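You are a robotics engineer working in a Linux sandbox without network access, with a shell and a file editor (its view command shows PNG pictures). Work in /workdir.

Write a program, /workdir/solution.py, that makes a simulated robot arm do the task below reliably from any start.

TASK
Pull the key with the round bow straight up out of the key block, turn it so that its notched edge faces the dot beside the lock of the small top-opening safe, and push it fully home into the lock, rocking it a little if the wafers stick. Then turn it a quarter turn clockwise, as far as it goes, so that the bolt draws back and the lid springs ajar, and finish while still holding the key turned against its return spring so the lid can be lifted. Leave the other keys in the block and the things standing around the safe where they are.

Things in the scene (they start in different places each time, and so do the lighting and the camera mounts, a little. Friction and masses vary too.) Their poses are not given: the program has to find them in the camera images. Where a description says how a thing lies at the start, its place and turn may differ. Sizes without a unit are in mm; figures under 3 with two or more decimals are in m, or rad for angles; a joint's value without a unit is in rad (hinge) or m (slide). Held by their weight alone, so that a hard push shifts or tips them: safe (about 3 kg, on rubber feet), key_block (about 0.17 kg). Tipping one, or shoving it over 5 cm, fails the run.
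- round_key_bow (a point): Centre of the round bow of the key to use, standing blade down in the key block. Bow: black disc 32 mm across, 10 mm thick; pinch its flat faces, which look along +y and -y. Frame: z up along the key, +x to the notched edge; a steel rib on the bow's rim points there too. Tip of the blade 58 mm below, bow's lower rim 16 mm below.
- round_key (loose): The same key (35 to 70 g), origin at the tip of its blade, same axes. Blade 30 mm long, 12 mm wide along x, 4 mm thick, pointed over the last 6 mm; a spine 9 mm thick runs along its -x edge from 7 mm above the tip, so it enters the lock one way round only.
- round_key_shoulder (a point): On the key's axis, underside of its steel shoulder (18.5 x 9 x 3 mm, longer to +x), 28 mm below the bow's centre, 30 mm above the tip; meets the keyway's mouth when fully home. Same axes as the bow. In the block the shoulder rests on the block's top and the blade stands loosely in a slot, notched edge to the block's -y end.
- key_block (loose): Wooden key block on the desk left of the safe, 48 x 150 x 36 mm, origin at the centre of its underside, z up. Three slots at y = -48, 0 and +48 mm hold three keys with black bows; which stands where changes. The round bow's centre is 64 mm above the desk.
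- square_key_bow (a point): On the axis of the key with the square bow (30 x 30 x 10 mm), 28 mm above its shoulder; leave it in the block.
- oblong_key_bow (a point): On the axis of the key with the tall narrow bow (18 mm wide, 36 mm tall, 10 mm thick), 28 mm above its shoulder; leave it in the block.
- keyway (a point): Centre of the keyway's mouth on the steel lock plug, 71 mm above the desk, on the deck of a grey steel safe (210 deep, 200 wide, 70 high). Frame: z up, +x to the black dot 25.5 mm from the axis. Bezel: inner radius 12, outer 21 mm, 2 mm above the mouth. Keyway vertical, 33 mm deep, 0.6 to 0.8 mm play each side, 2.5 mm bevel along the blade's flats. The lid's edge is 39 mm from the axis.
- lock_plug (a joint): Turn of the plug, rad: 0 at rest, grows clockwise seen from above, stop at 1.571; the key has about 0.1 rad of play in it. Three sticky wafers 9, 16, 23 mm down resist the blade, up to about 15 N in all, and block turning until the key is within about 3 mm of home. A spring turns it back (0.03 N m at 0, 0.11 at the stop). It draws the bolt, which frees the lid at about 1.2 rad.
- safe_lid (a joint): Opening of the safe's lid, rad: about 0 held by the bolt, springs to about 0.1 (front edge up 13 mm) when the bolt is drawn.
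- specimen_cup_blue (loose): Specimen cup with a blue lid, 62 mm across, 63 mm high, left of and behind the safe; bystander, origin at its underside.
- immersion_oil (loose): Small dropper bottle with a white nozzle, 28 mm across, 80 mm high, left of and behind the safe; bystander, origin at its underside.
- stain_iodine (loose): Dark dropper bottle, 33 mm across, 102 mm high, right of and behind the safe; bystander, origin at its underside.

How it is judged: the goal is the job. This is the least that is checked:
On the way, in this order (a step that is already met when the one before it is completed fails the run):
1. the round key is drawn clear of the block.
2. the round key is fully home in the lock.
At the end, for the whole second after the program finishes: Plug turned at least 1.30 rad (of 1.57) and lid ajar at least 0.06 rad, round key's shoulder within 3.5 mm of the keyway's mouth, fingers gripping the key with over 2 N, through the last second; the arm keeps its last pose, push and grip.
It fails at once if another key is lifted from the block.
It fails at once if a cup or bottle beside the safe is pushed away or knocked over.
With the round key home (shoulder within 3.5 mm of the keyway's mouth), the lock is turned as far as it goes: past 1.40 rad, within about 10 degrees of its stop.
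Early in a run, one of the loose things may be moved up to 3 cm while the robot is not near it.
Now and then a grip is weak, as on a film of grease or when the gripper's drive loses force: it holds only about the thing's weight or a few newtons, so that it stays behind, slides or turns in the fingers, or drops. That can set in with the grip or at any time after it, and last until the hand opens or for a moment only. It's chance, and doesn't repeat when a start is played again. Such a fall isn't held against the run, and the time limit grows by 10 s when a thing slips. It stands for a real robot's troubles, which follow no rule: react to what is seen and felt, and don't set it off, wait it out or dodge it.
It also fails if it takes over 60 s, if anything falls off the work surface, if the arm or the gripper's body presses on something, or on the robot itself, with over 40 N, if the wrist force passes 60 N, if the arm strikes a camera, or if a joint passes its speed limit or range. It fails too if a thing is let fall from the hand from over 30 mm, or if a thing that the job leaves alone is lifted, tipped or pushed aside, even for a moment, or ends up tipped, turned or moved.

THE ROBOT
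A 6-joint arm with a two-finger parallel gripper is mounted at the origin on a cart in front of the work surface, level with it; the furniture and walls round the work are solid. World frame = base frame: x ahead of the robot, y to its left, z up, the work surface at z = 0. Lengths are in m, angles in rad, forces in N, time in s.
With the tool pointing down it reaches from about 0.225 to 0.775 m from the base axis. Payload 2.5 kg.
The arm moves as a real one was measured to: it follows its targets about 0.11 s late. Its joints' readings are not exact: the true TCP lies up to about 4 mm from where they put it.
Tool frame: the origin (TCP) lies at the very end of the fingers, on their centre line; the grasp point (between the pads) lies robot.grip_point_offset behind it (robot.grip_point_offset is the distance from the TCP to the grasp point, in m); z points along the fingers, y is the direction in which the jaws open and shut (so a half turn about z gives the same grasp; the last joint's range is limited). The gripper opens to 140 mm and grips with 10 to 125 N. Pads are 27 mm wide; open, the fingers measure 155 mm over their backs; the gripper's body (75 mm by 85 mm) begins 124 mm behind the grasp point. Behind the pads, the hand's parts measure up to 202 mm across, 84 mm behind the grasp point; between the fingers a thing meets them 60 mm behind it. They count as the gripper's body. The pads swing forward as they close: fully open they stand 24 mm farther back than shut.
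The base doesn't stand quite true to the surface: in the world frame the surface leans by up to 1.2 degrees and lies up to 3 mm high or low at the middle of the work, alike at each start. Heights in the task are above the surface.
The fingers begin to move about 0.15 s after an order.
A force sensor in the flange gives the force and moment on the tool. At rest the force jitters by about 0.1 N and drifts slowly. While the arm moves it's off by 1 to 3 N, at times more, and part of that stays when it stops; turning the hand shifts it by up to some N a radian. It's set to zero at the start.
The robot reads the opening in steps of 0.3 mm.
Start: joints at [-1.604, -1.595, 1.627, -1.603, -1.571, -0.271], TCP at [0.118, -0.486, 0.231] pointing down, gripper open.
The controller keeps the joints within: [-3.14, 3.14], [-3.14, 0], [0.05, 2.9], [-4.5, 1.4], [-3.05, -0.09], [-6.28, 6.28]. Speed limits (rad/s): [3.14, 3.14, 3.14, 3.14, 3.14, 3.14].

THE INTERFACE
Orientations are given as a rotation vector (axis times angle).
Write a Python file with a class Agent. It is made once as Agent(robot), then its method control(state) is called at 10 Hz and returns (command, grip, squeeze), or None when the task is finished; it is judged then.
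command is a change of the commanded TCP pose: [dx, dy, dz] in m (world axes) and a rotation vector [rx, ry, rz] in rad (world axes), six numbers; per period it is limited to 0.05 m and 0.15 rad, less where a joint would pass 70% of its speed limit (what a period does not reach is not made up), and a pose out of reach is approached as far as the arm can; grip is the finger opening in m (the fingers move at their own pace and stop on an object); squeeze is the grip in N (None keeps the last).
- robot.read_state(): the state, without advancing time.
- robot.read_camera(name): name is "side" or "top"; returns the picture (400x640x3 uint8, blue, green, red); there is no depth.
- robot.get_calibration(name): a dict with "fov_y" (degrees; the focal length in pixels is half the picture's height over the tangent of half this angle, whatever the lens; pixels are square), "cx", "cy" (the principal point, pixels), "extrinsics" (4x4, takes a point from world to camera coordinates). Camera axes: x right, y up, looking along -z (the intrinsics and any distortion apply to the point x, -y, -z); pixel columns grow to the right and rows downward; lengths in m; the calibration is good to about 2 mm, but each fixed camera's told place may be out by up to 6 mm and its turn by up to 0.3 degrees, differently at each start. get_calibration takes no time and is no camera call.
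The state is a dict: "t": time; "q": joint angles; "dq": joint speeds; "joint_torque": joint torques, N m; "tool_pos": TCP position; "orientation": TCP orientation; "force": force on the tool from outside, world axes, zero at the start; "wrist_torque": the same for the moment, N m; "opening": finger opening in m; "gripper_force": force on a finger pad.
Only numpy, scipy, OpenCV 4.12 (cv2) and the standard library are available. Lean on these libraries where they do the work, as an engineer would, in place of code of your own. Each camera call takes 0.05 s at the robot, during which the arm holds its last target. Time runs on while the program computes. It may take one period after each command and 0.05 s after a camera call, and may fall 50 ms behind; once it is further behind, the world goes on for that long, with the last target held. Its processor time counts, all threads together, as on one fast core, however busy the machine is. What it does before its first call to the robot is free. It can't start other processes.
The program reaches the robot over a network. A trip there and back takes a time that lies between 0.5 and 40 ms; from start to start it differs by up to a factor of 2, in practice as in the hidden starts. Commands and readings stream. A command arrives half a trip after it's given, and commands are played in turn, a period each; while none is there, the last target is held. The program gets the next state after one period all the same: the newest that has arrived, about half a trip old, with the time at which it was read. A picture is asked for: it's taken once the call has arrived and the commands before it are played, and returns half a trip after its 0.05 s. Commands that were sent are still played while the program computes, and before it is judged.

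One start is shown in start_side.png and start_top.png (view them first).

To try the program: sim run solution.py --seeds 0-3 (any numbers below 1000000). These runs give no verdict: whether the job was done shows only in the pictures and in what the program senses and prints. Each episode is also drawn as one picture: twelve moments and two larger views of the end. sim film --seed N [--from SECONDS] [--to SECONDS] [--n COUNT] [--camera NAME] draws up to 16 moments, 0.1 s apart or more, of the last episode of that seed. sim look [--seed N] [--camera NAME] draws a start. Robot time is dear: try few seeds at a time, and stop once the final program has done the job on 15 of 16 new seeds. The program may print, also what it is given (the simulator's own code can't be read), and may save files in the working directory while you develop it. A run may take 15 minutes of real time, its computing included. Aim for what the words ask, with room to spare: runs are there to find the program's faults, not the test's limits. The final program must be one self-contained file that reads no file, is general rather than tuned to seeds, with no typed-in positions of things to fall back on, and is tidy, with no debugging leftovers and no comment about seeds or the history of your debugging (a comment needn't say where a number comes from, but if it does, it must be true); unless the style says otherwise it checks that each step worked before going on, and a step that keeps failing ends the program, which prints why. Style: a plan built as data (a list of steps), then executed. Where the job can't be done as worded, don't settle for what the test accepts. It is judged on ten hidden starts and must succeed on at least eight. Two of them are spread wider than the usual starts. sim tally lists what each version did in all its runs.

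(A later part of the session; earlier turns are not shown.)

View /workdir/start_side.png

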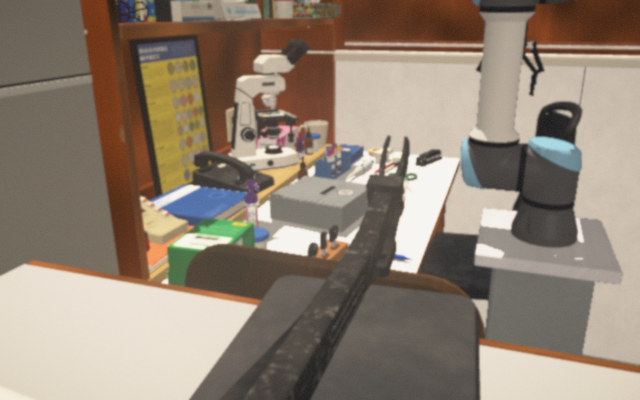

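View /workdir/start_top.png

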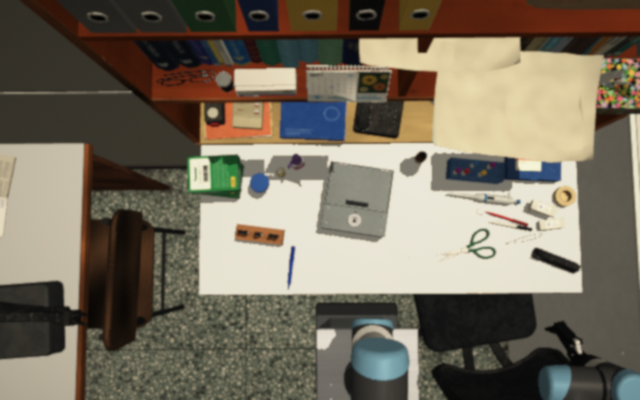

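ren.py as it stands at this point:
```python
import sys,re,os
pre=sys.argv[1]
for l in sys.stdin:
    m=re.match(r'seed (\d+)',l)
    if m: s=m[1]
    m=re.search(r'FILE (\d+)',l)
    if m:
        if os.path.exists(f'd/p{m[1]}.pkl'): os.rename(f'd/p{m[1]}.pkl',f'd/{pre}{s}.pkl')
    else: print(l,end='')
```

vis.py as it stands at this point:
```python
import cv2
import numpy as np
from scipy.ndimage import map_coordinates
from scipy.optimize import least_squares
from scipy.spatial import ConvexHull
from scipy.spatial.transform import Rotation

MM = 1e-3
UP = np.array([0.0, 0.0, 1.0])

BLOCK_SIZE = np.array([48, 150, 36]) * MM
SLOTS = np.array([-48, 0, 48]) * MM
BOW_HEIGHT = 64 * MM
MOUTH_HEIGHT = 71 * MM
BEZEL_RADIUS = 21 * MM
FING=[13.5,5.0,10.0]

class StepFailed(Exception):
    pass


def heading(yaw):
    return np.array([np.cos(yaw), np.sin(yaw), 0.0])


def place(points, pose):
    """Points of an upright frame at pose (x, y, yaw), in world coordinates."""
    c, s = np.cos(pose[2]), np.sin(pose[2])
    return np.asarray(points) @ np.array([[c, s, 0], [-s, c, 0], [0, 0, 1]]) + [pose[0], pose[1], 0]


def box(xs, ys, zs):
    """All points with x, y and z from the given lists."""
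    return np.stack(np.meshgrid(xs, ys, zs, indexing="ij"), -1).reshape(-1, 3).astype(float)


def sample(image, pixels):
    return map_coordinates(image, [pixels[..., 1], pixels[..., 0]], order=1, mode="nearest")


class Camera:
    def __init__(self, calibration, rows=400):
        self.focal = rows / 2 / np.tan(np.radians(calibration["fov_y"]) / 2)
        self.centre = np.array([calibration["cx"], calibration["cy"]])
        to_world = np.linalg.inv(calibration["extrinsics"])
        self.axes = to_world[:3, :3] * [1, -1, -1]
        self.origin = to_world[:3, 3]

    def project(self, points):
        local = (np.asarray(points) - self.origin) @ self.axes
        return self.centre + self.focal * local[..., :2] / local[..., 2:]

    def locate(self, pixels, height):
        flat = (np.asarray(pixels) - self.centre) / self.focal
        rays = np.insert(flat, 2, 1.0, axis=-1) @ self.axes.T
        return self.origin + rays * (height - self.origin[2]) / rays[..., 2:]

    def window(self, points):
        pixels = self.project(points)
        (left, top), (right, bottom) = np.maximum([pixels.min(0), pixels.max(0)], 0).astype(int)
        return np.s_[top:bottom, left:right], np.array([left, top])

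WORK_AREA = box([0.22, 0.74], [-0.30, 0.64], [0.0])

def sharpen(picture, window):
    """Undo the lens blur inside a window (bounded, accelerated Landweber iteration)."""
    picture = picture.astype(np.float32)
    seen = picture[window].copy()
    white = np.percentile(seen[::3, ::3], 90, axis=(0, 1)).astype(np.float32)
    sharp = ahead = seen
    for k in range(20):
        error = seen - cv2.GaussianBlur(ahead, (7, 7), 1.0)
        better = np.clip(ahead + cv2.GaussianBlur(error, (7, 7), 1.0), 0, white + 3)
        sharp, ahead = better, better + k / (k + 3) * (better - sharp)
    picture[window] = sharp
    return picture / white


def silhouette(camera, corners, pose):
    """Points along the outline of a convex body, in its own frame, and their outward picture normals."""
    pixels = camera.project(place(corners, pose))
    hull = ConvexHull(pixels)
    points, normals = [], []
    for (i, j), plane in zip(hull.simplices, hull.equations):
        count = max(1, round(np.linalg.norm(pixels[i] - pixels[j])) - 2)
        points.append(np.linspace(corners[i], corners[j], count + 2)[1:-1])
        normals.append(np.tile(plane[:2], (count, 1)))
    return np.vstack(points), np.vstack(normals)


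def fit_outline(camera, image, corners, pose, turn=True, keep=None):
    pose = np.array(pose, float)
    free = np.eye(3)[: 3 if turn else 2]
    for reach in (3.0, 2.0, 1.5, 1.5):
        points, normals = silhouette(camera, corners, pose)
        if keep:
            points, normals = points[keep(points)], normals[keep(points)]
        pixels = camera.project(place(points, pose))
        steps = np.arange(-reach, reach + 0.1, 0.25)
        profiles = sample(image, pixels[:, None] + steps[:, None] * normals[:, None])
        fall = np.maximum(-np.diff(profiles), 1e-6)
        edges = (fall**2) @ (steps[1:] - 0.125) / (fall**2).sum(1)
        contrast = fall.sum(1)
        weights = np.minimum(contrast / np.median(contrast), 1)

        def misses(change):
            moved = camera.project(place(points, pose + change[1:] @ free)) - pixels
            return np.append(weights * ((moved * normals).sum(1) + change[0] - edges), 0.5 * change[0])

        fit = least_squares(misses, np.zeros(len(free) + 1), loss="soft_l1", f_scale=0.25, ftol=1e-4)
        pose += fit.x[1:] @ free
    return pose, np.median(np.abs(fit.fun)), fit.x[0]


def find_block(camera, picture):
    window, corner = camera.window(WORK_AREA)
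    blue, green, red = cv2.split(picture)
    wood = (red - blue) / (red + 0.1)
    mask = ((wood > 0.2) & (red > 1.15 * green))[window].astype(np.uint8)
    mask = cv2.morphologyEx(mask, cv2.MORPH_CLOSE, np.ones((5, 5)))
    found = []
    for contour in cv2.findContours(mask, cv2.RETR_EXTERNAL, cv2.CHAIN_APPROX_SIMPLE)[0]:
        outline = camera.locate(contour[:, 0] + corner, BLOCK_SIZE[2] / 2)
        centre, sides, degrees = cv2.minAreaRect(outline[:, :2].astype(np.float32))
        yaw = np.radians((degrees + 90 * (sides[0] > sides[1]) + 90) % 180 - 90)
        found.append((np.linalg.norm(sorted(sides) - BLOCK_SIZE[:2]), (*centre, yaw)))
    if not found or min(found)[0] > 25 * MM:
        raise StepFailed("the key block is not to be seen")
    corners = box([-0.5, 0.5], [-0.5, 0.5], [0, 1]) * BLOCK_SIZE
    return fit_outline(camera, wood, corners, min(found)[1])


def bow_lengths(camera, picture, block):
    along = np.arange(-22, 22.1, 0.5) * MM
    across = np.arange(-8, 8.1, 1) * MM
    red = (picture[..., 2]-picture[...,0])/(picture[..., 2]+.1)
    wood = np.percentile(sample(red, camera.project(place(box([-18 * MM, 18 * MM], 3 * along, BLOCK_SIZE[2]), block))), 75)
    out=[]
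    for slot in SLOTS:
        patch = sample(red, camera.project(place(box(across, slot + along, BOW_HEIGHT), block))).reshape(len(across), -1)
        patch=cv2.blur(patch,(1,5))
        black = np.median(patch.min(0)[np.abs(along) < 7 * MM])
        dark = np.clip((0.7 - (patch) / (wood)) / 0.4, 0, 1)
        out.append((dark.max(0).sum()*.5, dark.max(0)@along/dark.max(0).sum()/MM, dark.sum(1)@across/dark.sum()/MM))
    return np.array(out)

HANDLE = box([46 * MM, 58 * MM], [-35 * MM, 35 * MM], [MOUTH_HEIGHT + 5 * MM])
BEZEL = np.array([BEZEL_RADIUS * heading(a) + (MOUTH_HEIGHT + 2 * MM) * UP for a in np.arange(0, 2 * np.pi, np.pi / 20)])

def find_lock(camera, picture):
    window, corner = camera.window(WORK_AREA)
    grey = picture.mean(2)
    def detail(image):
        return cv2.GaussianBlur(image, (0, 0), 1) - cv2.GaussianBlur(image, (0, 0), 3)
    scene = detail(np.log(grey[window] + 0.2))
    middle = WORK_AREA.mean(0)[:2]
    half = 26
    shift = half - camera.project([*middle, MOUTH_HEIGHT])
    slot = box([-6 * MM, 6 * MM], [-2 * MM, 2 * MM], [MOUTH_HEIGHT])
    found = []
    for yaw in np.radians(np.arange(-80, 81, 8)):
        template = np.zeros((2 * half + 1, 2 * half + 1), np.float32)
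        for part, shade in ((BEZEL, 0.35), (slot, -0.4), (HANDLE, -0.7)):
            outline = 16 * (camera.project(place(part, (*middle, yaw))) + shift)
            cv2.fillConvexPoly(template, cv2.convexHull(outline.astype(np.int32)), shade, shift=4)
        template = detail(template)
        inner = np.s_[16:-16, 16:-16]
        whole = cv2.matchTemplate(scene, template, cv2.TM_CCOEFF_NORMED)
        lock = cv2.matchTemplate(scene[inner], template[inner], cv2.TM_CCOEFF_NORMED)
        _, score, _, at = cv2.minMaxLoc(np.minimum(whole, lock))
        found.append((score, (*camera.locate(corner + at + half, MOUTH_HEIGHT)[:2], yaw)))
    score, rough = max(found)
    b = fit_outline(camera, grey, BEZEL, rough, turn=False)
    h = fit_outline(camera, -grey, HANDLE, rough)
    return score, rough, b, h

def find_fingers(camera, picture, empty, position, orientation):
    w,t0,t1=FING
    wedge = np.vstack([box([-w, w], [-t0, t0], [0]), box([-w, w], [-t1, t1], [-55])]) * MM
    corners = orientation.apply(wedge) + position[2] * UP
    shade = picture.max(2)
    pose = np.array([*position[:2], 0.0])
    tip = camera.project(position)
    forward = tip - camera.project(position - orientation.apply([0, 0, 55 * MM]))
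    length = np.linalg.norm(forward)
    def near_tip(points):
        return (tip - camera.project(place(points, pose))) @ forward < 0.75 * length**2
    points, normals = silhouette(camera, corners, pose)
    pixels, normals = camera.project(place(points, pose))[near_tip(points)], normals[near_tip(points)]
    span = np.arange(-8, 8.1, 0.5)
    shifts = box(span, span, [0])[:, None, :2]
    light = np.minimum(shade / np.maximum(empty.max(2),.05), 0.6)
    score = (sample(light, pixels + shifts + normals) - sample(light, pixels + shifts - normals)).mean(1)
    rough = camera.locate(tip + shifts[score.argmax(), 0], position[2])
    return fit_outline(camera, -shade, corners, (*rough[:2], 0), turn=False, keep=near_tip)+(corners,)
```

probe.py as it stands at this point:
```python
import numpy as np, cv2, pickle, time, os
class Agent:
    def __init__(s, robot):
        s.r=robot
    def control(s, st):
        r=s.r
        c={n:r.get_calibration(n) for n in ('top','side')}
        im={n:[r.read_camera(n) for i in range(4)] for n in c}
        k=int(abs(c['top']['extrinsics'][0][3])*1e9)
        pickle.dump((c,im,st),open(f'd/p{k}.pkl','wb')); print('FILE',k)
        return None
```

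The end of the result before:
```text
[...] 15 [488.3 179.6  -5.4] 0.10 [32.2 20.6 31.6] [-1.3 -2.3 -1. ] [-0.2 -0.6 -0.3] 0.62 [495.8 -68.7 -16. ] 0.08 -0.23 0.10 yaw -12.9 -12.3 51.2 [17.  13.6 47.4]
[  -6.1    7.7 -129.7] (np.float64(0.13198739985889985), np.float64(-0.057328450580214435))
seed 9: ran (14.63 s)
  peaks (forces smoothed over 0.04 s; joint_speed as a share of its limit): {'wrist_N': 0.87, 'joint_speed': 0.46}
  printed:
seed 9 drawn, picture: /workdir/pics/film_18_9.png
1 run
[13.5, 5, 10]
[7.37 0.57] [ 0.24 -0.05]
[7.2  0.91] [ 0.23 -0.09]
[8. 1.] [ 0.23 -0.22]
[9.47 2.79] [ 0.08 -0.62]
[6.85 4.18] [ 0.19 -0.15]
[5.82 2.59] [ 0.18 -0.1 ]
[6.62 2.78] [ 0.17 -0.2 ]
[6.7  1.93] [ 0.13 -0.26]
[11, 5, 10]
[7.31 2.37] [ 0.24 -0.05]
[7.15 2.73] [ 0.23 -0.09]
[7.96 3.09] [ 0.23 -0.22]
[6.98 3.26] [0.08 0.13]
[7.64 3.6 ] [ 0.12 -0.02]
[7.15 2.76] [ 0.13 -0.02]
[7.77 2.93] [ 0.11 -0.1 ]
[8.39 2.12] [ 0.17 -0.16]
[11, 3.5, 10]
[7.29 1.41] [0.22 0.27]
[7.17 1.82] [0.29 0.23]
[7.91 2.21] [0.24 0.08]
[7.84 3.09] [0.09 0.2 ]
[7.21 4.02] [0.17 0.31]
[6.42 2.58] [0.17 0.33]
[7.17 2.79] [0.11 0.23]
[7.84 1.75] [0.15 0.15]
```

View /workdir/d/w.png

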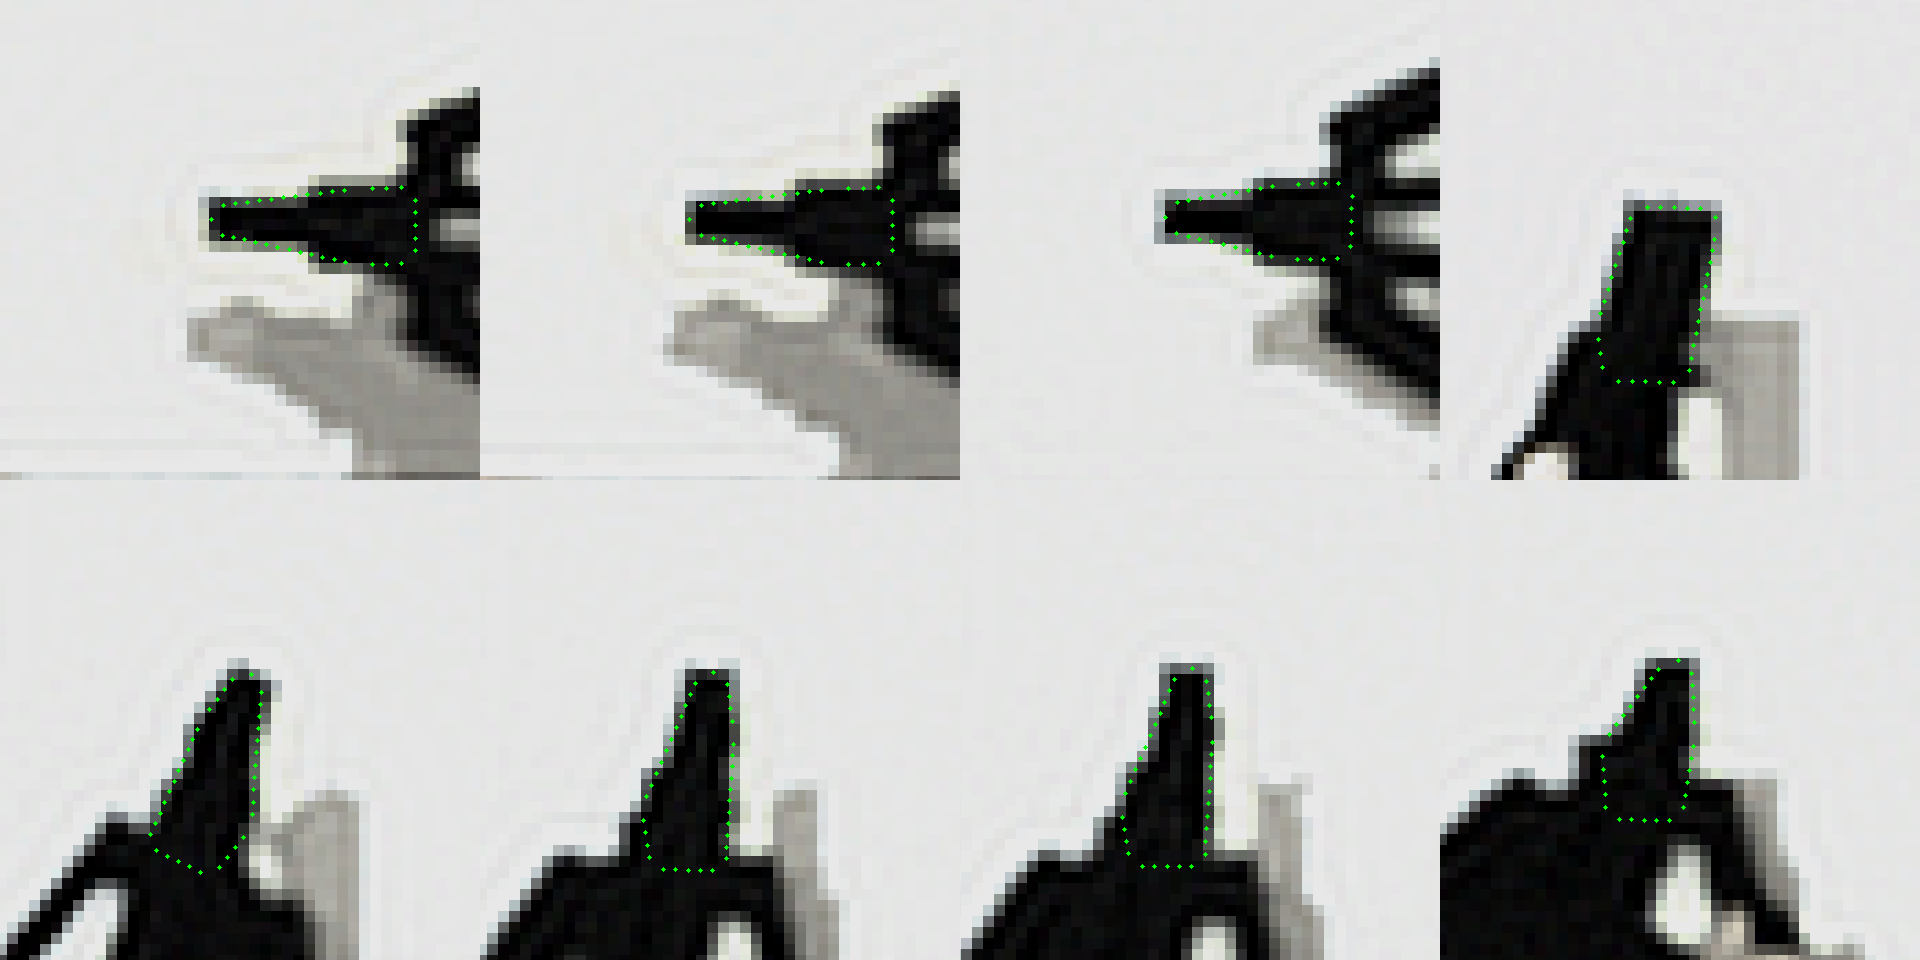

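```bash
cd /workdir; python3 - <<'E'
s=open('vis.py').read()
s=s.replace("FING=[13.5,5.0,10.0]","FING=[11,5.0,10.0]")
open('vis.py','w').write(s)
E
cat > ctl.py <<'E'

PERIOD=0.1
def pointing_down(yaw, tilt=0.0):
    return Rotation.from_euler("xz", [np.pi + tilt, yaw])

class Agent:
    def __init__(s, robot):
        s.robot=robot; s.g=None; s.log=[]; s.pics=[]; s.tag=''
    def control(s, st):
        s.st=st
        if s.g is None:
            s.p=st['tool_pos'].copy(); s.R=Rotation.from_rotvec(st['orientation']); s.grip=0; s.sq=10; s.g=s.run()
        s.log.append((st,s.p.copy(),s.R.as_rotvec(),s.grip,s.tag))
        c=next(s.g,None)
        if c is None:
            import pickle
            k=int(abs(s.cal['extrinsics'][0][3])*1e9)
            pickle.dump((s.cal,s.pics,s.log),open(f'd/p{k}.pkl','wb')); print('FILE',k)
            return None
        p,r=c; d=np.r_[p-s.p,(r*s.R.inv()).as_rotvec()]; s.p,s.R=p,r
        return d,s.grip,s.sq
    def move(s,p,r=None,v=.4,w=0):
        r=s.R if r is None else r
        p0,r0=s.p,s.R; dr=(r*r0.inv()).as_rotvec(); dp=np.array(p)-p0
        n=max(1,int(np.ceil(max(np.linalg.norm(dp)/v/.1,np.linalg.norm(dr)/.14))))
        prof=np.convolve(np.ones(n),np.ones(min(n,3)))
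        for u in np.cumsum(prof)/prof.sum():
            yield p0+u*dp,Rotation.from_rotvec(u*dr)*r0
        yield from s.wait(w)
    def wait(s,w):
        for i in range(w): yield s.p,s.R
    def look(s):
        im=s.robot.read_camera('top'); s.pics.append((s.st,im))
        return sharpen(im,s.cam.window(WORK_AREA)[0])
    def run(s):
        s.cal=s.robot.get_calibration('top'); s.cam=cam=Camera(s.cal)
        empty=s.look()
        seen=[];true=[]
        for p,r in (([.33,0,.115],pointing_down(-.15,.7)),([.34,.42,.115],pointing_down(-1.4,.7))):
            yield from s.move(p,r,w=3)
            pic=s.look()
            f=find_fingers(cam,pic,empty,s.st['tool_pos'],Rotation.from_rotvec(s.st['orientation']))
            print('fing',(f[0]-s.st['tool_pos'])[:2]*1e3,f[1:3],(s.st['tool_pos']-s.p)*1e3)
            seen.append(complex(*f[0][:2]));true.append(complex(*s.st['tool_pos'][:2]))
        fix=np.polyfit(seen,true,1)
        def cor(p):
            z=np.polyval(fix,complex(*p[:2])); return np.array([z.real,z.imag,p[2]])
        b=find_block(cam,pic)[0]; L=bow_lengths(cam,pic,b); print(L); b=cor(b)
        sc,ro,bz,h=find_lock(cam,pic); lock=cor([*bz[0][:2],h[0][2]]); print(b,lock)
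        order=np.argsort(L[:,0]); rnd=None
        for i in order[[0,2,1]]:
            c=place([0,SLOTS[i],0],b); s.tag='go';s.grip=0
            yield from s.move(c+.1*UP,pointing_down(b[2]))
            yield from s.move(c+.090*UP,w=3)
            f0=s.st['force'];s.tag='touch'
            while s.st['force'][2]-f0[2]<3.5 and s.p[2]>.068: yield s.p-.8*MM*UP,s.R
            top=s.st['tool_pos'][2]
            s.tag='up'
            yield from s.move(c+(top+.002)*UP)
            s.grip=.04
            yield from s.wait(3)
            yield from s.move(c+(top-.005)*UP,v=.04,w=2)
            s.grip=0;s.tag='gauge'
            yield from s.wait(7)
            w=s.st['opening'];print(i,'top',top,'w',w)
            if .021<w<.028 and i!=order[0]: rnd=c,top
            s.grip=.04
            yield from s.wait(3)
            yield from s.move(c+.097*UP,v=.1)
        if rnd is None: return
        c,top=rnd;s.tag='rot'
        yield from s.move(c+.097*UP,pointing_down(b[2]-np.pi/2))
        s.grip=.024
        yield from s.move(c+(top-.030)*UP,v=.1,w=3)
        s.tag='grip';s.grip=0
        yield from s.wait(4);s.sq=80
        yield from s.wait(4);s.tag='pull'
        yield from s.move(s.p+.035*UP,v=.05)
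        yield from s.move(s.p+.06*UP,v=.2)
        s.tag='carry'
        c=place([0,0,0],lock)
        yield from s.move(c+s.p[2]*UP,pointing_down(lock[2]))
        yield from s.move(c+(.071+.044+.009)*UP,v=.15,w=4)
        f0=s.st['force'];s.tag='insert'
        while s.st['force'][2]-f0[2]<22 and np.linalg.norm(s.st['force']-f0)<25 and s.p[2]>.075: yield s.p-.8*MM*UP,s.R
        yield s.p+.8*MM*UP,s.R
        yield from s.wait(4)
        if s.p[2]>.093: return
        s.tag='turn';t0=s.st['wrist_torque'][2]
        for k in range(40):
            yield s.p,Rotation.from_euler('z',-.08 if k<18 else -.02)*s.R
            if abs(s.st['wrist_torque'][2]-t0)>.6 or np.linalg.norm(s.st['force']-f0)>38: break
        yield from s.wait(5)
E
cat > lg.py <<'E'
import pickle,sys,numpy as np
from scipy.spatial.transform import Rotation as R
c,pics,log=pickle.load(open(f'd/{sys.argv[1]}.pkl','rb'))
a,b=(float(x) for x in (sys.argv[2:4] or (0,99)))
F=lambda v,f:' '.join(f%x for x in v)
for st,p,r,g,tag in log:
    if a<=st['t']<=b and (len(sys.argv)<5 or any(t in tag for t in sys.argv[4:])):
        x=R.from_rotvec(st['orientation']).apply([1,0,0])
        print(f"{st['t']:.1f} {tag[:7]}",F(st['tool_pos']*1e3,'%.1f'),'c%.1f'%(p[2]*1e3),'y%.3f'%np.arctan2(x[1],x[0]),'F',F(st['force'],'%.1f'),'T',F(st['wrist_torque'],'%.2f'),'o%.1f g%.0f'%(st['opening']*1e3,st['gripper_force']))
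E
cat vis.py ctl.py > exp.py; sim run exp.py --seeds 3 | python3 ren.py e; python3 lg.py e3 5 99 touch up gauge grip pull insert turn
```

```text
seed 3: ran (24.47 s, 0.07 s of it while the program computed)
  peaks (forces smoothed over 0.04 s; joint_speed as a share of its limit): {'wrist_N': 18.76, 'joint_speed': 0.7}
  printed:
    fing [-0.28947472 -8.42806901] (np.float64(0.06258807758821647), np.float64(0.3933799682690518)) [-0.06079236 -0.0405806   0.01276046]
    fing [-1.46162209 -6.3421013 ] (np.float64(0.0997776556246002), np.float64(0.31828523382436785)) [  -2.54307027 -135.27104367  -15.11990343]
    [[ 3.21978493e+01 -3.01076864e+00  1.33913464e-01]
     [ 2.38045177e+01 -3.53721804e+00 -3.47871585e-01]
     [ 3.61475067e+01 -2.10856463e-01  3.03760993e-02]]
    [ 0.43278827  0.36511851 -0.20334347] [0.46903671 0.00352392 0.04902657]
    1 top 0.053588572558542415 w 0.0
    2 top 0.0535863243004038 w 0.0
    0 top 0.053585179575485926 w 0.0
seed 3 drawn, picture: /workdir/pics/film_19_3.png
1 run
5.5 touch 430.5 229.8 75.0 c89.2 y0.094 F -1.3 0.1 -0.5 T 0.13 -0.41 -0.00 o0.0 g0
5.6 touch 430.5 229.8 74.4 c88.4 y0.094 F -1.0 0.3 -0.9 T 0.12 -0.41 -0.00 o0.0 g0
5.7 touch 430.5 229.8 73.6 c87.6 y0.094 F -1.2 -0.0 -0.8 T 0.12 -0.42 -0.01 o0.0 g0
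5.8 touch 430.5 229.8 72.8 c86.8 y0.094 F -0.6 0.2 -0.1 T 0.14 -0.41 -0.01 o0.0 g0
5.9 touch 430.5 229.8 72.0 c86.0 y0.094 F -0.8 -0.3 -0.6 T 0.12 -0.40 -0.00 o0.0 g0
6.0 touch 430.5 229.8 71.2 c85.2 y0.094 F -0.9 -0.3 -0.6 T 0.13 -0.41 -0.00 o0.0 g0
6.1 touch 430.5 229.8 70.4 c84.4 y0.094 F -1.5 0.0 -0.2 T 0.13 -0.41 -0.01 o0.0 g0
6.2 touch 430.5 229.8 69.6 c83.6 y0.094 F -0.9 0.1 -0.3 T 0.13 -0.41 -0.00 o0.0 g0
6.3 touch 430.4 229.8 68.8 c82.8 y0.094 F -0.9 0.4 0.0 T 0.13 -0.42 -0.01 o0.0 g0
6.4 touch 430.5 229.8 68.0 c82.0 y0.094 F -1.0 0.2 -0.3 T 0.13 -0.41 -0.00 o0.0 g0
6.5 touch 430.5 229.8 67.2 c81.2 y0.094 F -1.0 0.1 0.1 T 0.12 -0.41 -0.00 o0.0 g0
6.6 touch 430.5 229.8 66.4 c80.4 y0.094 F -1.4 0.1 0.4 T 0.13 -0.41 -0.00 o0.0 g0
6.7 touch 430.5 229.8 65.6 c79.6 y0.094 F -1.4 0.8 0.4 T 0.14 -0.42 -0.03 o0.0 g0
6.8 touch 430.5 229.8 64.8 c78.8 y0.094 F -1.1 0.6 0.3 T 0.13 -0.41 -0.00 o0.0 g0
6.9 touch 430.5 229.8 64.0 c78.0 y0.094 F -1.8 0.4 -0.1 T 0.13 -0.41 -0.01 o0.0 g0
7.0 touch 430.5 229.8 63.2 c77.2 y0.094 F -1.8 0.3 0.1 T 0.13 -0.40 -0.01 o0.0 g0
7.1 touch 430.5 229.8 62.4 c76.4 y0.094 F -1.5 -0.4 0.3 T 0.12 -0.41 -0.00 o0.0 g0
7.2 touch 430.5 229.8 61.6 c75.6 y0.094 F -1.6 -0.7 0.0 T 0.11 -0.40 -0.02 o0.0 g0
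7.3 touch 430.5 229.8 60.8 c74.8 y0.094 F -1.2 -0.7 -0.4 T 0.12 -0.41 -0.02 o0.0 g0
7.4 touch 430.5 229.8 60.0 c74.0 y0.094 F -1.8 -0.5 -0.7 T 0.12 -0.40 -0.01 o0.0 g0
7.5 touch 430.5 229.8 59.2 c73.2 y0.094 F -2.1 -0.5 -0.6 T 0.12 -0.40 -0.01 o0.0 g0
7.6 touch 430.4 229.8 58.4 c72.4 y0.094 F -1.4 -0.6 -0.6 T 0.12 -0.41 -0.02 o0.0 g0
7.7 touch 430.4 229.8 57.6 c71.6 y0.094 F -1.4 -0.7 -0.3 T 0.12 -0.40 -0.01 o0.0 g0
7.8 touch 430.5 229.8 56.8 c70.8 y0.094 F -1.5 -0.4 -0.2 T 0.14 -0.40 -0.02 o0.0 g0
7.9 touch 430.5 229.8 56.0 c70.0 y0.094 F -1.6 -0.4 -0.3 T 0.12 -0.41 -0.02 o0.0 g0
8.0 touch 430.5 229.8 55.2 c69.2 y0.094 F -1.3 -0.5 -0.3 T 0.12 -0.40 -0.01 o0.0 g0
8.1 touch 430.5 229.8 54.4 c68.4 y0.094 F -1.1 -0.4 -0.1 T 0.12 -0.41 -0.02 o0.0 g0
8.2 touch 430.5 229.8 53.6 c67.6 y0.094 F -1.5 -0.5 -0.8 T 0.12 -0.40 -0.01 o0.0 g0
8.3 up 430.7 229.8 51.5 c55.6 y0.094 F -2.5 0.1 1.2 T 0.10 -0.35 -0.02 o0.0 g0
8.4 up 430.4 229.8 43.7 c55.6 y0.094 F -1.1 -0.5 -1.4 T 0.13 -0.44 -0.01 o0.0 g0
8.5 up 430.3 229.7 41.0 c55.6 y0.094 F -1.8 -0.5 -0.6 T 0.13 -0.41 -0.02 o5.8 g0
8.6 up 430.4 229.8 40.7 c55.6 y0.094 F -1.4 -0.2 -1.1 T 0.12 -0.40 -0.01 o30.5 g0
8.7 up 430.5 229.8 40.4 c53.8 y0.094 F -1.6 0.0 -0.6 T 0.13 -0.41 -0.02 o40.0 g0
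8.8 up 430.5 229.8 39.0 c50.3 y0.094 F -1.7 0.4 -0.4 T 0.13 -0.40 -0.01 o40.0 g0
8.9 up 430.5 229.8 36.1 c48.6 y0.094 F -1.4 -0.3 -1.1 T 0.13 -0.41 -0.02 o40.0 g0
9.0 up 430.4 229.8 34.2 c48.6 y0.094 F -1.1 -0.0 -0.8 T 0.14 -0.42 -0.02 o40.0 g0
9.1 up 430.4 229.8 33.7 c48.6 y0.094 F -1.5 0.1 -0.7 T 0.13 -0.40 -0.02 o40.0 g0
9.2 gauge 430.4 229.8 33.6 c48.6 y0.094 F -1.2 0.1 -0.6 T 0.13 -0.40 -0.00 o40.0 g0
9.3 gauge 430.5 229.8 33.6 c48.6 y0.094 F -1.4 0.2 -0.4 T 0.14 -0.40 -0.00 o34.2 g0
9.4 gauge 430.5 229.8 33.6 c48.6 y0.094 F -1.3 -0.1 -0.4 T 0.13 -0.40 -0.01 o9.5 g0
9.5 gauge 430.5 229.8 33.6 c48.6 y0.094 F -1.6 0.0 -0.4 T 0.13 -0.41 -0.01 o0.0 g0
9.6 gauge 430.5 229.8 33.6 c48.6 y0.094 F -1.4 -0.3 -0.3 T 0.13 -0.40 -0.01 o0.0 g0
9.7 gauge 430.5 229.8 33.6 c48.6 y0.094 F -1.3 0.1 -0.5 T 0.13 -0.41 -0.02 o0.0 g0
9.8 gauge 430.5 229.8 33.6 c48.6 y0.094 F -1.2 0.1 -0.4 T 0.13 -0.41 -0.01 o0.0 g0
9.9 gauge 430.5 229.8 33.6 c48.6 y0.094 F -1.8 0.1 -0.5 T 0.13 -0.39 -0.01 o0.0 g0
10.0 gauge 430.5 229.8 33.6 c48.6 y0.094 F -1.5 0.0 -0.6 T 0.14 -0.41 -0.02 o5.8 g0
10.1 gauge 430.5 229.8 33.6 c48.6 y0.094 F -1.6 0.1 -0.3 T 0.13 -0.41 -0.00 o30.5 g0
10.2 gauge 430.4 229.8 34.0 c51.8 y0.094 F -1.2 -0.1 -0.9 T 0.12 -0.43 -0.02 o40.0 g0
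10.3 gauge 430.3 229.7 36.7 c58.3 y0.094 F -1.3 -1.5 -1.1 T 0.12 -0.41 -0.02 o40.0 g0
10.4 gauge 430.3 229.7 42.6 c68.0 y0.094 F -2.0 -1.1 -1.7 T 0.13 -0.42 -0.02 o40.0 g0
10.5 gauge 430.4 229.8 51.4 c77.6 y0.094 F -3.3 -0.8 -0.8 T 0.12 -0.40 -0.02 o40.0 g0
10.6 gauge 430.5 229.8 60.9 c87.3 y0.094 F -1.5 0.6 -1.0 T 0.13 -0.41 -0.01 o40.0 g0
10.7 gauge 430.6 229.8 70.3 c93.8 y0.094 F -1.4 -0.3 -1.2 T 0.13 -0.40 -0.02 o40.0 g0
10.8 gauge 430.6 229.8 77.2 c97.0 y0.094 F -1.4 -0.2 -1.3 T 0.13 -0.39 -0.03 o40.0 g0
11.6 touch 440.2 276.8 75.0 c89.2 y0.094 F -1.7 -0.4 -1.2 T 0.13 -0.40 -0.01 o0.0 g0
11.7 touch 440.2 276.8 74.4 c88.4 y0.094 F -1.7 -0.3 -0.7 T 0.13 -0.40 -0.01 o0.0 g0
11.8 touch 440.1 276.8 73.6 c87.6 y0.094 F -1.8 -0.3 -1.1 T 0.12 -0.41 -0.01 o0.0 g0
11.9 touch 440.1 276.8 72.8 c86.8 y0.094 F -1.6 -0.4 -1.3 T 0.13 -0.39 -0.02 o0.0 g0
12.0 touch 440.1 276.8 72.0 c86.0 y0.094 F -1.4 0.2 -1.1 T 0.13 -0.40 -0.01 o0.0 g0
12.1 touch 440.1 276.8 71.2 c85.2 y0.094 F -1.7 -0.3 -0.6 T 0.12 -0.40 -0.02 o0.0 g0
12.2 touch 440.1 276.8 70.4 c84.4 y0.094 F -1.4 -0.3 -1.2 T 0.13 -0.41 -0.01 o0.0 g0
12.3 touch 440.1 276.8 69.6 c83.6 y0.094 F -1.1 -0.2 -0.2 T 0.12 -0.41 -0.01 o0.0 g0
12.4 touch 440.1 276.8 68.8 c82.8 y0.094 F -1.1 -0.3 -0.6 T 0.13 -0.41 -0.01 o0.0 g0
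12.5 touch 440.1 276.8 68.0 c82.0 y0.094 F -1.5 -0.6 -0.7 T 0.12 -0.40 -0.02 o0.0 g0
12.6 touch 440.1 276.8 67.2 c81.2 y0.094 F -1.4 -0.1 -0.5 T 0.14 -0.41 -0.01 o0.0 g0
12.7 touch 440.1 276.8 66.4 c80.4 y0.094 F -1.4 -0.2 -0.9 T 0.13 -0.40 -0.02 o0.0 g0
12.8 touch 440.1 276.8 65.6 c79.6 y0.094 F -2.0 -0.3 -0.7 T 0.12 -0.40 -0.01 o0.0 g0
12.9 touch 440.1 276.8 64.8 c78.8 y0.094 F -1.9 -0.1 -0.6 T 0.13 -0.41 -0.01 o0.0 g0
13.0 touch 440.2 276.8 64.0 c78.0 y0.094 F -1.4 -0.1 -0.6 T 0.13 -0.41 -0.02 o0.0 g0
13.1 touch 440.1 276.8 63.2 c77.2 y0.094 F -1.8 -0.1 -1.0 T 0.13 -0.40 -0.01 o0.0 g0
13.2 touch 440.1 276.8 62.4 c76.4 y0.094 F -1.9 -0.0 -0.9 T 0.12 -0.40 -0.02 o0.0 g0
13.3 touch 440.1 276.8 61.6 c75.6 y0.094 F -2.1 -0.6 -1.1 T 0.12 -0.40 -0.02 o0.0 g0
13.4 touch 440.1 276.8 60.8 c74.8 y0.094 F -1.6 -0.1 -0.7 T 0.13 -0.41 -0.02 o0.0 g0
13.5 touch 440.1 276.8 60.0 c74.0 y0.094 F -1.3 -0.1 -0.7 T 0.13 -0.39 -0.01 o0.0 g0
13.6 touch 440.1 276.8 59.2 c73.2 y0.094 F -1.6 0.1 -1.3 T 0.14 -0.41 -0.01 o0.0 g0
13.7 touch 440.1 276.8 58.4 c72.4 y0.094 F -1.2 0.3 -0.6 T 0.13 -0.41 -0.00 o0.0 g0
13.8 touch 440.1 276.8 57.6 c71.6 y0.094 F -1.8 -0.1 -0.3 T 0.13 -0.41 -0.01 o0.0 g0
13.9 touch 440.1 276.8 56.8 c70.8 y0.094 F -1.5 -0.5 -0.5 T 0.13 -0.41 -0.02 o0.0 g0
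14.0 touch 440.1 276.8 56.0 c70.0 y0.094 F -1.5 0.2 -0.1 T 0.13 -0.41 -0.00 o0.0 g0
14.1 touch 440.1 276.8 55.2 c69.2 y0.094 F -2.3 0.1 -0.0 T 0.14 -0.40 -0.02 o0.0 g0
14.2 touch 440.1 276.8 54.4 c68.4 y0.094 F -1.9 0.5 -0.1 T 0.13 -0.41 -0.01 o0.0 g0
14.3 touch 440.1 276.8 53.6 c67.6 y0.094 F -1.8 0.2 -0.5 T 0.12 -0.40 -0.01 o0.0 g0
14.4 up 440.3 276.9 51.5 c55.6 y0.094 F -1.5 -0.2 1.0 T 0.10 -0.36 -0.00 o0.0 g0
14.5 up 440.1 276.8 43.7 c55.6 y0.094 F -1.6 0.3 -1.7 T 0.13 -0.44 -0.01 o0.0 g0
14.6 up 440.0 276.7 41.0 c55.6 y0.094 F -2.0 0.0 -1.3 T 0.14 -0.41 -0.01 o5.8 g0
14.7 up 440.1 276.8 40.7 c55.6 y0.094 F -2.5 0.2 -0.6 T 0.13 -0.38 -0.01 o30.5 g0
14.8 up 440.2 276.8 40.4 c53.8 y0.094 F -2.5 0.3 -0.5 T 0.12 -0.38 -0.00 o40.0 g0
14.9 up 440.2 276.8 39.0 c50.3 y0.094 F -1.8 -0.8 -0.1 T 0.13 -0.40 -0.01 o40.0 g0
15.0 up 440.1 276.8 36.1 c48.6 y0.094 F -1.8 0.4 -0.9 T 0.13 -0.41 -0.01 o40.0 g0
15.1 up 440.2 276.9 34.6 c48.6 y0.094 F -4.0 -1.8 12.5 T -0.24 1.18 0.07 o40.0 g6
15.2 up 440.4 276.9 34.5 c48.6 y0.094 F -4.1 -2.4 13.9 T -0.41 1.38 0.11 o40.0 g7
15.3 gauge 440.5 276.9 34.5 c48.6 y0.094 F -4.2 -2.4 13.7 T -0.42 1.38 0.11 o40.0 g7
15.4 gauge 440.6 277.4 34.5 c48.6 y0.094 F -3.4 7.3 14.7 T 2.31 1.11 -0.52 o34.2 g7
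15.5 gauge 440.8 277.6 34.6 c48.6 y0.094 F -2.1 4.1 9.7 T 1.26 0.46 -0.31 o9.5 g5
15.6 gauge 440.6 277.3 34.3 c48.6 y0.094 F -1.2 1.9 8.8 T 0.81 0.30 -0.21 o0.0 g5
15.7 gauge 440.6 277.3 34.3 c48.6 y0.094 F -1.4 1.5 9.0 T 0.79 0.32 -0.20 o0.0 g5
15.8 gauge 440.6 277.3 34.3 c48.6 y0.094 F -1.3 1.7 8.7 T 0.79 0.32 -0.20 o0.0 g5
15.9 gauge 440.6 277.3 34.3 c48.6 y0.094 F -1.6 2.0 8.5 T 0.79 0.32 -0.20 o0.0 g5
16.0 gauge 440.6 277.3 34.3 c48.6 y0.094 F -1.6 1.9 8.6 T 0.78 0.33 -0.21 o0.0 g5
16.1 gauge 440.7 276.8 34.3 c48.6 y0.094 F -1.0 -8.9 15.0 T -2.46 0.58 0.50 o5.8 g8
16.2 gauge 441.0 276.4 34.7 c48.6 y0.094 F -0.8 -6.9 14.7 T -1.75 0.60 0.39 o30.5 g8
16.3 gauge 440.8 276.5 34.8 c51.8 y0.094 F -0.4 -3.6 7.0 T -0.87 -0.22 0.20 o40.0 g4
16.4 gauge 440.1 276.7 36.9 c58.3 y0.094 F -1.8 -1.1 -1.4 T 0.14 -0.40 -0.01 o40.0 g0
16.5 gauge 440.0 276.7 42.6 c68.0 y0.094 F -2.1 -0.7 -1.2 T 0.13 -0.41 -0.02 o40.0 g0
16.6 gauge 440.1 276.8 51.4 c77.6 y0.094 F -1.5 -0.5 -1.5 T 0.12 -0.40 -0.02 o40.0 g0
16.7 gauge 440.2 276.8 60.9 c87.3 y0.094 F -2.0 -0.6 -0.6 T 0.11 -0.39 -0.02 o40.0 g0
16.8 gauge 440.3 276.8 70.3 c93.8 y0.094 F -1.6 -0.6 -0.6 T 0.12 -0.38 -0.02 o40.0 g0
16.9 gauge 440.3 276.8 77.2 c97.0 y0.094 F -1.9 0.2 -0.9 T 0.12 -0.38 -0.01 o40.0 g0
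17.9 touch 420.8 182.8 75.0 c89.2 y0.094 F -1.1 -0.1 0.0 T 0.13 -0.42 -0.00 o0.0 g0
18.0 touch 420.8 182.8 74.4 c88.4 y0.094 F -1.2 -0.2 0.2 T 0.14 -0.41 -0.01 o0.0 g0
18.1 touch 420.8 182.8 73.6 c87.6 y0.094 F -1.5 -0.4 -0.5 T 0.13 -0.41 -0.01 o0.0 g0
18.2 touch 420.8 182.8 72.8 c86.8 y0.094 F -1.0 -1.0 0.3 T 0.12 -0.42 -0.01 o0.0 g0
18.3 touch 420.8 182.8 72.0 c86.0 y0.094 F -0.7 -0.7 -0.0 T 0.11 -0.42 -0.02 o0.0 g0
18.4 touch 420.8 182.8 71.2 c85.2 y0.094 F -0.5 -0.3 0.1 T 0.12 -0.42 -0.01 o0.0 g0
18.5 touch 420.8 182.8 70.4 c84.4 y0.094 F -0.6 -0.7 -0.3 T 0.11 -0.41 -0.01 o0.0 g0
18.6 touch 420.8 182.8 69.6 c83.6 y0.094 F -0.6 -0.8 -0.5 T 0.12 -0.42 -0.01 o0.0 g0
18.7 touch 420.8 182.8 68.8 c82.8 y0.094 F -0.9 -0.3 -0.5 T 0.12 -0.42 -0.01 o0.0 g0
18.8 touch 420.8 182.8 68.0 c82.0 y0.094 F -1.0 -0.0 -0.8 T 0.14 -0.41 -0.01 o0.0 g0
18.9 touch 420.8 182.8 67.2 c81.2 y0.094 F -0.9 0.3 -0.7 T 0.13 -0.42 -0.02 o0.0 g0
19.0 touch 420.8 182.8 66.4 c80.4 y0.094 F -1.0 -0.0 -0.3 T 0.13 -0.42 -0.00 o0.0 g0
19.1 touch 420.8 182.8 65.6 c79.6 y0.094 F -1.0 -0.6 -0.3 T 0.13 -0.40 -0.02 o0.0 g0
19.2 touch 420.8 182.8 64.8 c78.8 y0.094 F -1.3 -0.3 -1.0 T 0.12 -0.40 -0.02 o0.0 g0
19.3 touch 420.8 182.8 64.0 c78.0 y0.094 F -1.7 -0.5 0.1 T 0.12 -0.41 -0.01 o0.0 g0
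19.4 touch 420.8 182.8 63.2 c77.2 y0.094 F -1.8 -0.9 0.1 T 0.12 -0.41 -0.01 o0.0 g0
19.5 touch 420.8 182.8 62.4 c76.4 y0.094 F -1.6 -0.5 -0.2 T 0.12 -0.40 -0.01 o0.0 g0
19.6 touch 420.8 182.8 61.6 c75.6 y0.094 F -1.1 -0.5 -0.2 T 0.12 -0.41 -0.00 o0.0 g0
19.7 touch 420.8 182.8 60.8 c74.8 y0.094 F -1.5 -0.7 -0.1 T 0.12 -0.41 -0.01 o0.0 g0
19.8 touch 420.8 182.8 60.0 c74.0 y0.094 F -0.9 -0.6 -0.2 T 0.13 -0.41 -0.01 o0.0 g0
19.9 touch 420.8 182.8 59.2 c73.2 y0.094 F -0.9 -0.2 -0.2 T 0.13 -0.41 -0.02 o0.0 g0
20.0 touch 420.8 182.8 58.4 c72.4 y0.094 F -1.4 -0.1 0.3 T 0.13 -0.41 -0.01 o0.0 g0
20.1 touch 420.8 182.8 57.6 c71.6 y0.094 F -1.6 0.5 0.1 T 0.13 -0.41 -0.01 o0.0 g0
20.2 touch 420.8 182.8 56.8 c70.8 y0.094 F -1.5 -0.2 -0.3 T 0.12 -0.41 -0.01 o0.0 g0
20.3 touch 420.8 182.8 56.0 c70.0 y0.094 F -1.9 -0.6 -0.1 T 0.12 -0.40 -0.01 o0.0 g0
20.4 touch 420.8 182.8 55.2 c69.2 y0.094 F -2.2 0.0 -0.3 T 0.12 -0.39 -0.00 o0.0 g0
20.5 touch 420.8 182.8 54.4 c68.4 y0.094 F -1.5 -0.0 -1.0 T 0.14 -0.41 -0.01 o0.0 g0
20.6 touch 420.8 182.8 53.6 c67.6 y0.094 F -1.6 0.2 -0.6 T 0.14 -0.41 -0.01 o0.0 g0
20.7 up 421.0 182.8 51.5 c55.6 y0.094 F -1.8 -0.7 0.9 T 0.12 -0.35 -0.02 o0.0 g0
20.8 up 420.7 182.8 43.7 c55.6 y0.094 F -2.2 -1.2 -2.1 T 0.13 -0.43 -0.02 o0.0 g0
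20.9 up 420.6 182.7 41.0 c55.6 y0.094 F -1.5 -0.8 -1.2 T 0.13 -0.41 -0.00 o5.8 g0
21.0 up 420.7 182.8 40.7 c55.6 y0.094 F -1.4 -0.2 -0.6 T 0.12 -0.41 -0.01 o30.5 g0
21.1 up 420.8 182.8 40.4 c53.8 y0.094 F -1.4 -0.3 -0.8 T 0.13 -0.40 -0.02 o40.0 g0
21.2 up 420.8 182.8 38.9 c50.3 y0.094 F -1.3 -0.5 -0.2 T 0.11 -0.39 -0.01 o40.0 g0
21.3 up 420.8 182.8 36.1 c48.6 y0.094 F -1.8 -0.2 -0.3 T 0.13 -0.40 -0.01 o40.0 g0
21.4 up 420.7 182.8 34.2 c48.6 y0.094 F -1.4 -0.2 -0.3 T 0.12 -0.42 -0.01 o40.0 g0
21.5 up 420.7 182.8 33.7 c48.6 y0.094 F -1.0 -0.9 0.1 T 0.12 -0.42 -0.02 o40.0 g0
21.6 gauge 420.7 182.8 33.6 c48.6 y0.094 F -1.1 -0.4 -0.1 T 0.12 -0.41 -0.01 o40.0 g0
21.7 gauge 420.8 182.8 33.6 c48.6 y0.094 F -1.3 -0.9 -0.3 T 0.12 -0.41 -0.02 o34.2 g0
21.8 gauge 420.8 182.8 33.6 c48.6 y0.094 F -1.1 -0.7 -0.2 T 0.12 -0.42 -0.01 o9.5 g0
21.9 gauge 420.8 182.8 33.6 c48.6 y0.094 F -0.9 -0.6 -0.4 T 0.11 -0.41 -0.00 o0.0 g0
22.0 gauge 420.8 182.8 33.6 c48.6 y0.094 F -1.2 -1.0 -0.6 T 0.11 -0.42 -0.02 o0.0 g0
22.1 gauge 420.8 182.8 33.6 c48.6 y0.094 F -1.3 -0.8 -0.4 T 0.12 -0.41 -0.02 o0.0 g0
22.2 gauge 420.8 182.8 33.6 c48.6 y0.094 F -1.2 -0.7 -0.4 T 0.12 -0.41 -0.01 o0.0 g0
22.3 gauge 420.8 182.8 33.6 c48.6 y0.094 F -1.0 -0.6 -0.1 T 0.12 -0.41 -0.01 o0.0 g0
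22.4 gauge 420.8 182.8 33.6 c48.6 y0.094 F -1.3 -0.7 -0.2 T 0.12 -0.42 -0.01 o5.8 g0
22.5 gauge 420.8 182.8 33.6 c48.6 y0.094 F -1.3 -0.3 -0.2 T 0.12 -0.42 -0.01 o30.5 g0
22.6 gauge 420.7 182.7 34.0 c51.8 y0.094 F -1.1 -0.6 -0.5 T 0.12 -0.43 -0.02 o40.0 g0
22.7 gauge 420.6 182.7 36.7 c58.3 y0.094 F -1.2 -0.5 -0.8 T 0.13 -0.43 -0.01 o40.0 g0
22.8 gauge 420.6 182.7 42.6 c68.0 y0.094 F -0.4 0.3 -1.3 T 0.13 -0.41 -0.00 o40.0 g0
22.9 gauge 420.7 182.8 51.4 c77.6 y0.094 F -0.7 -0.4 -1.7 T 0.13 -0.41 -0.01 o40.0 g0
23.0 gauge 420.8 182.8 60.9 c87.3 y0.094 F -1.1 -0.7 0.2 T 0.12 -0.41 -0.01 o40.0 g0
23.1 gauge 420.9 182.8 70.3 c93.8 y0.094 F -1.0 0.4 -0.6 T 0.13 -0.41 -0.01 o40.0 g0
23.2 gauge 420.9 182.8 77.2 c97.0 y0.094 F -1.2 -0.1 -0.8 T 0.13 -0.39 -0.00 o40.0 g0
```

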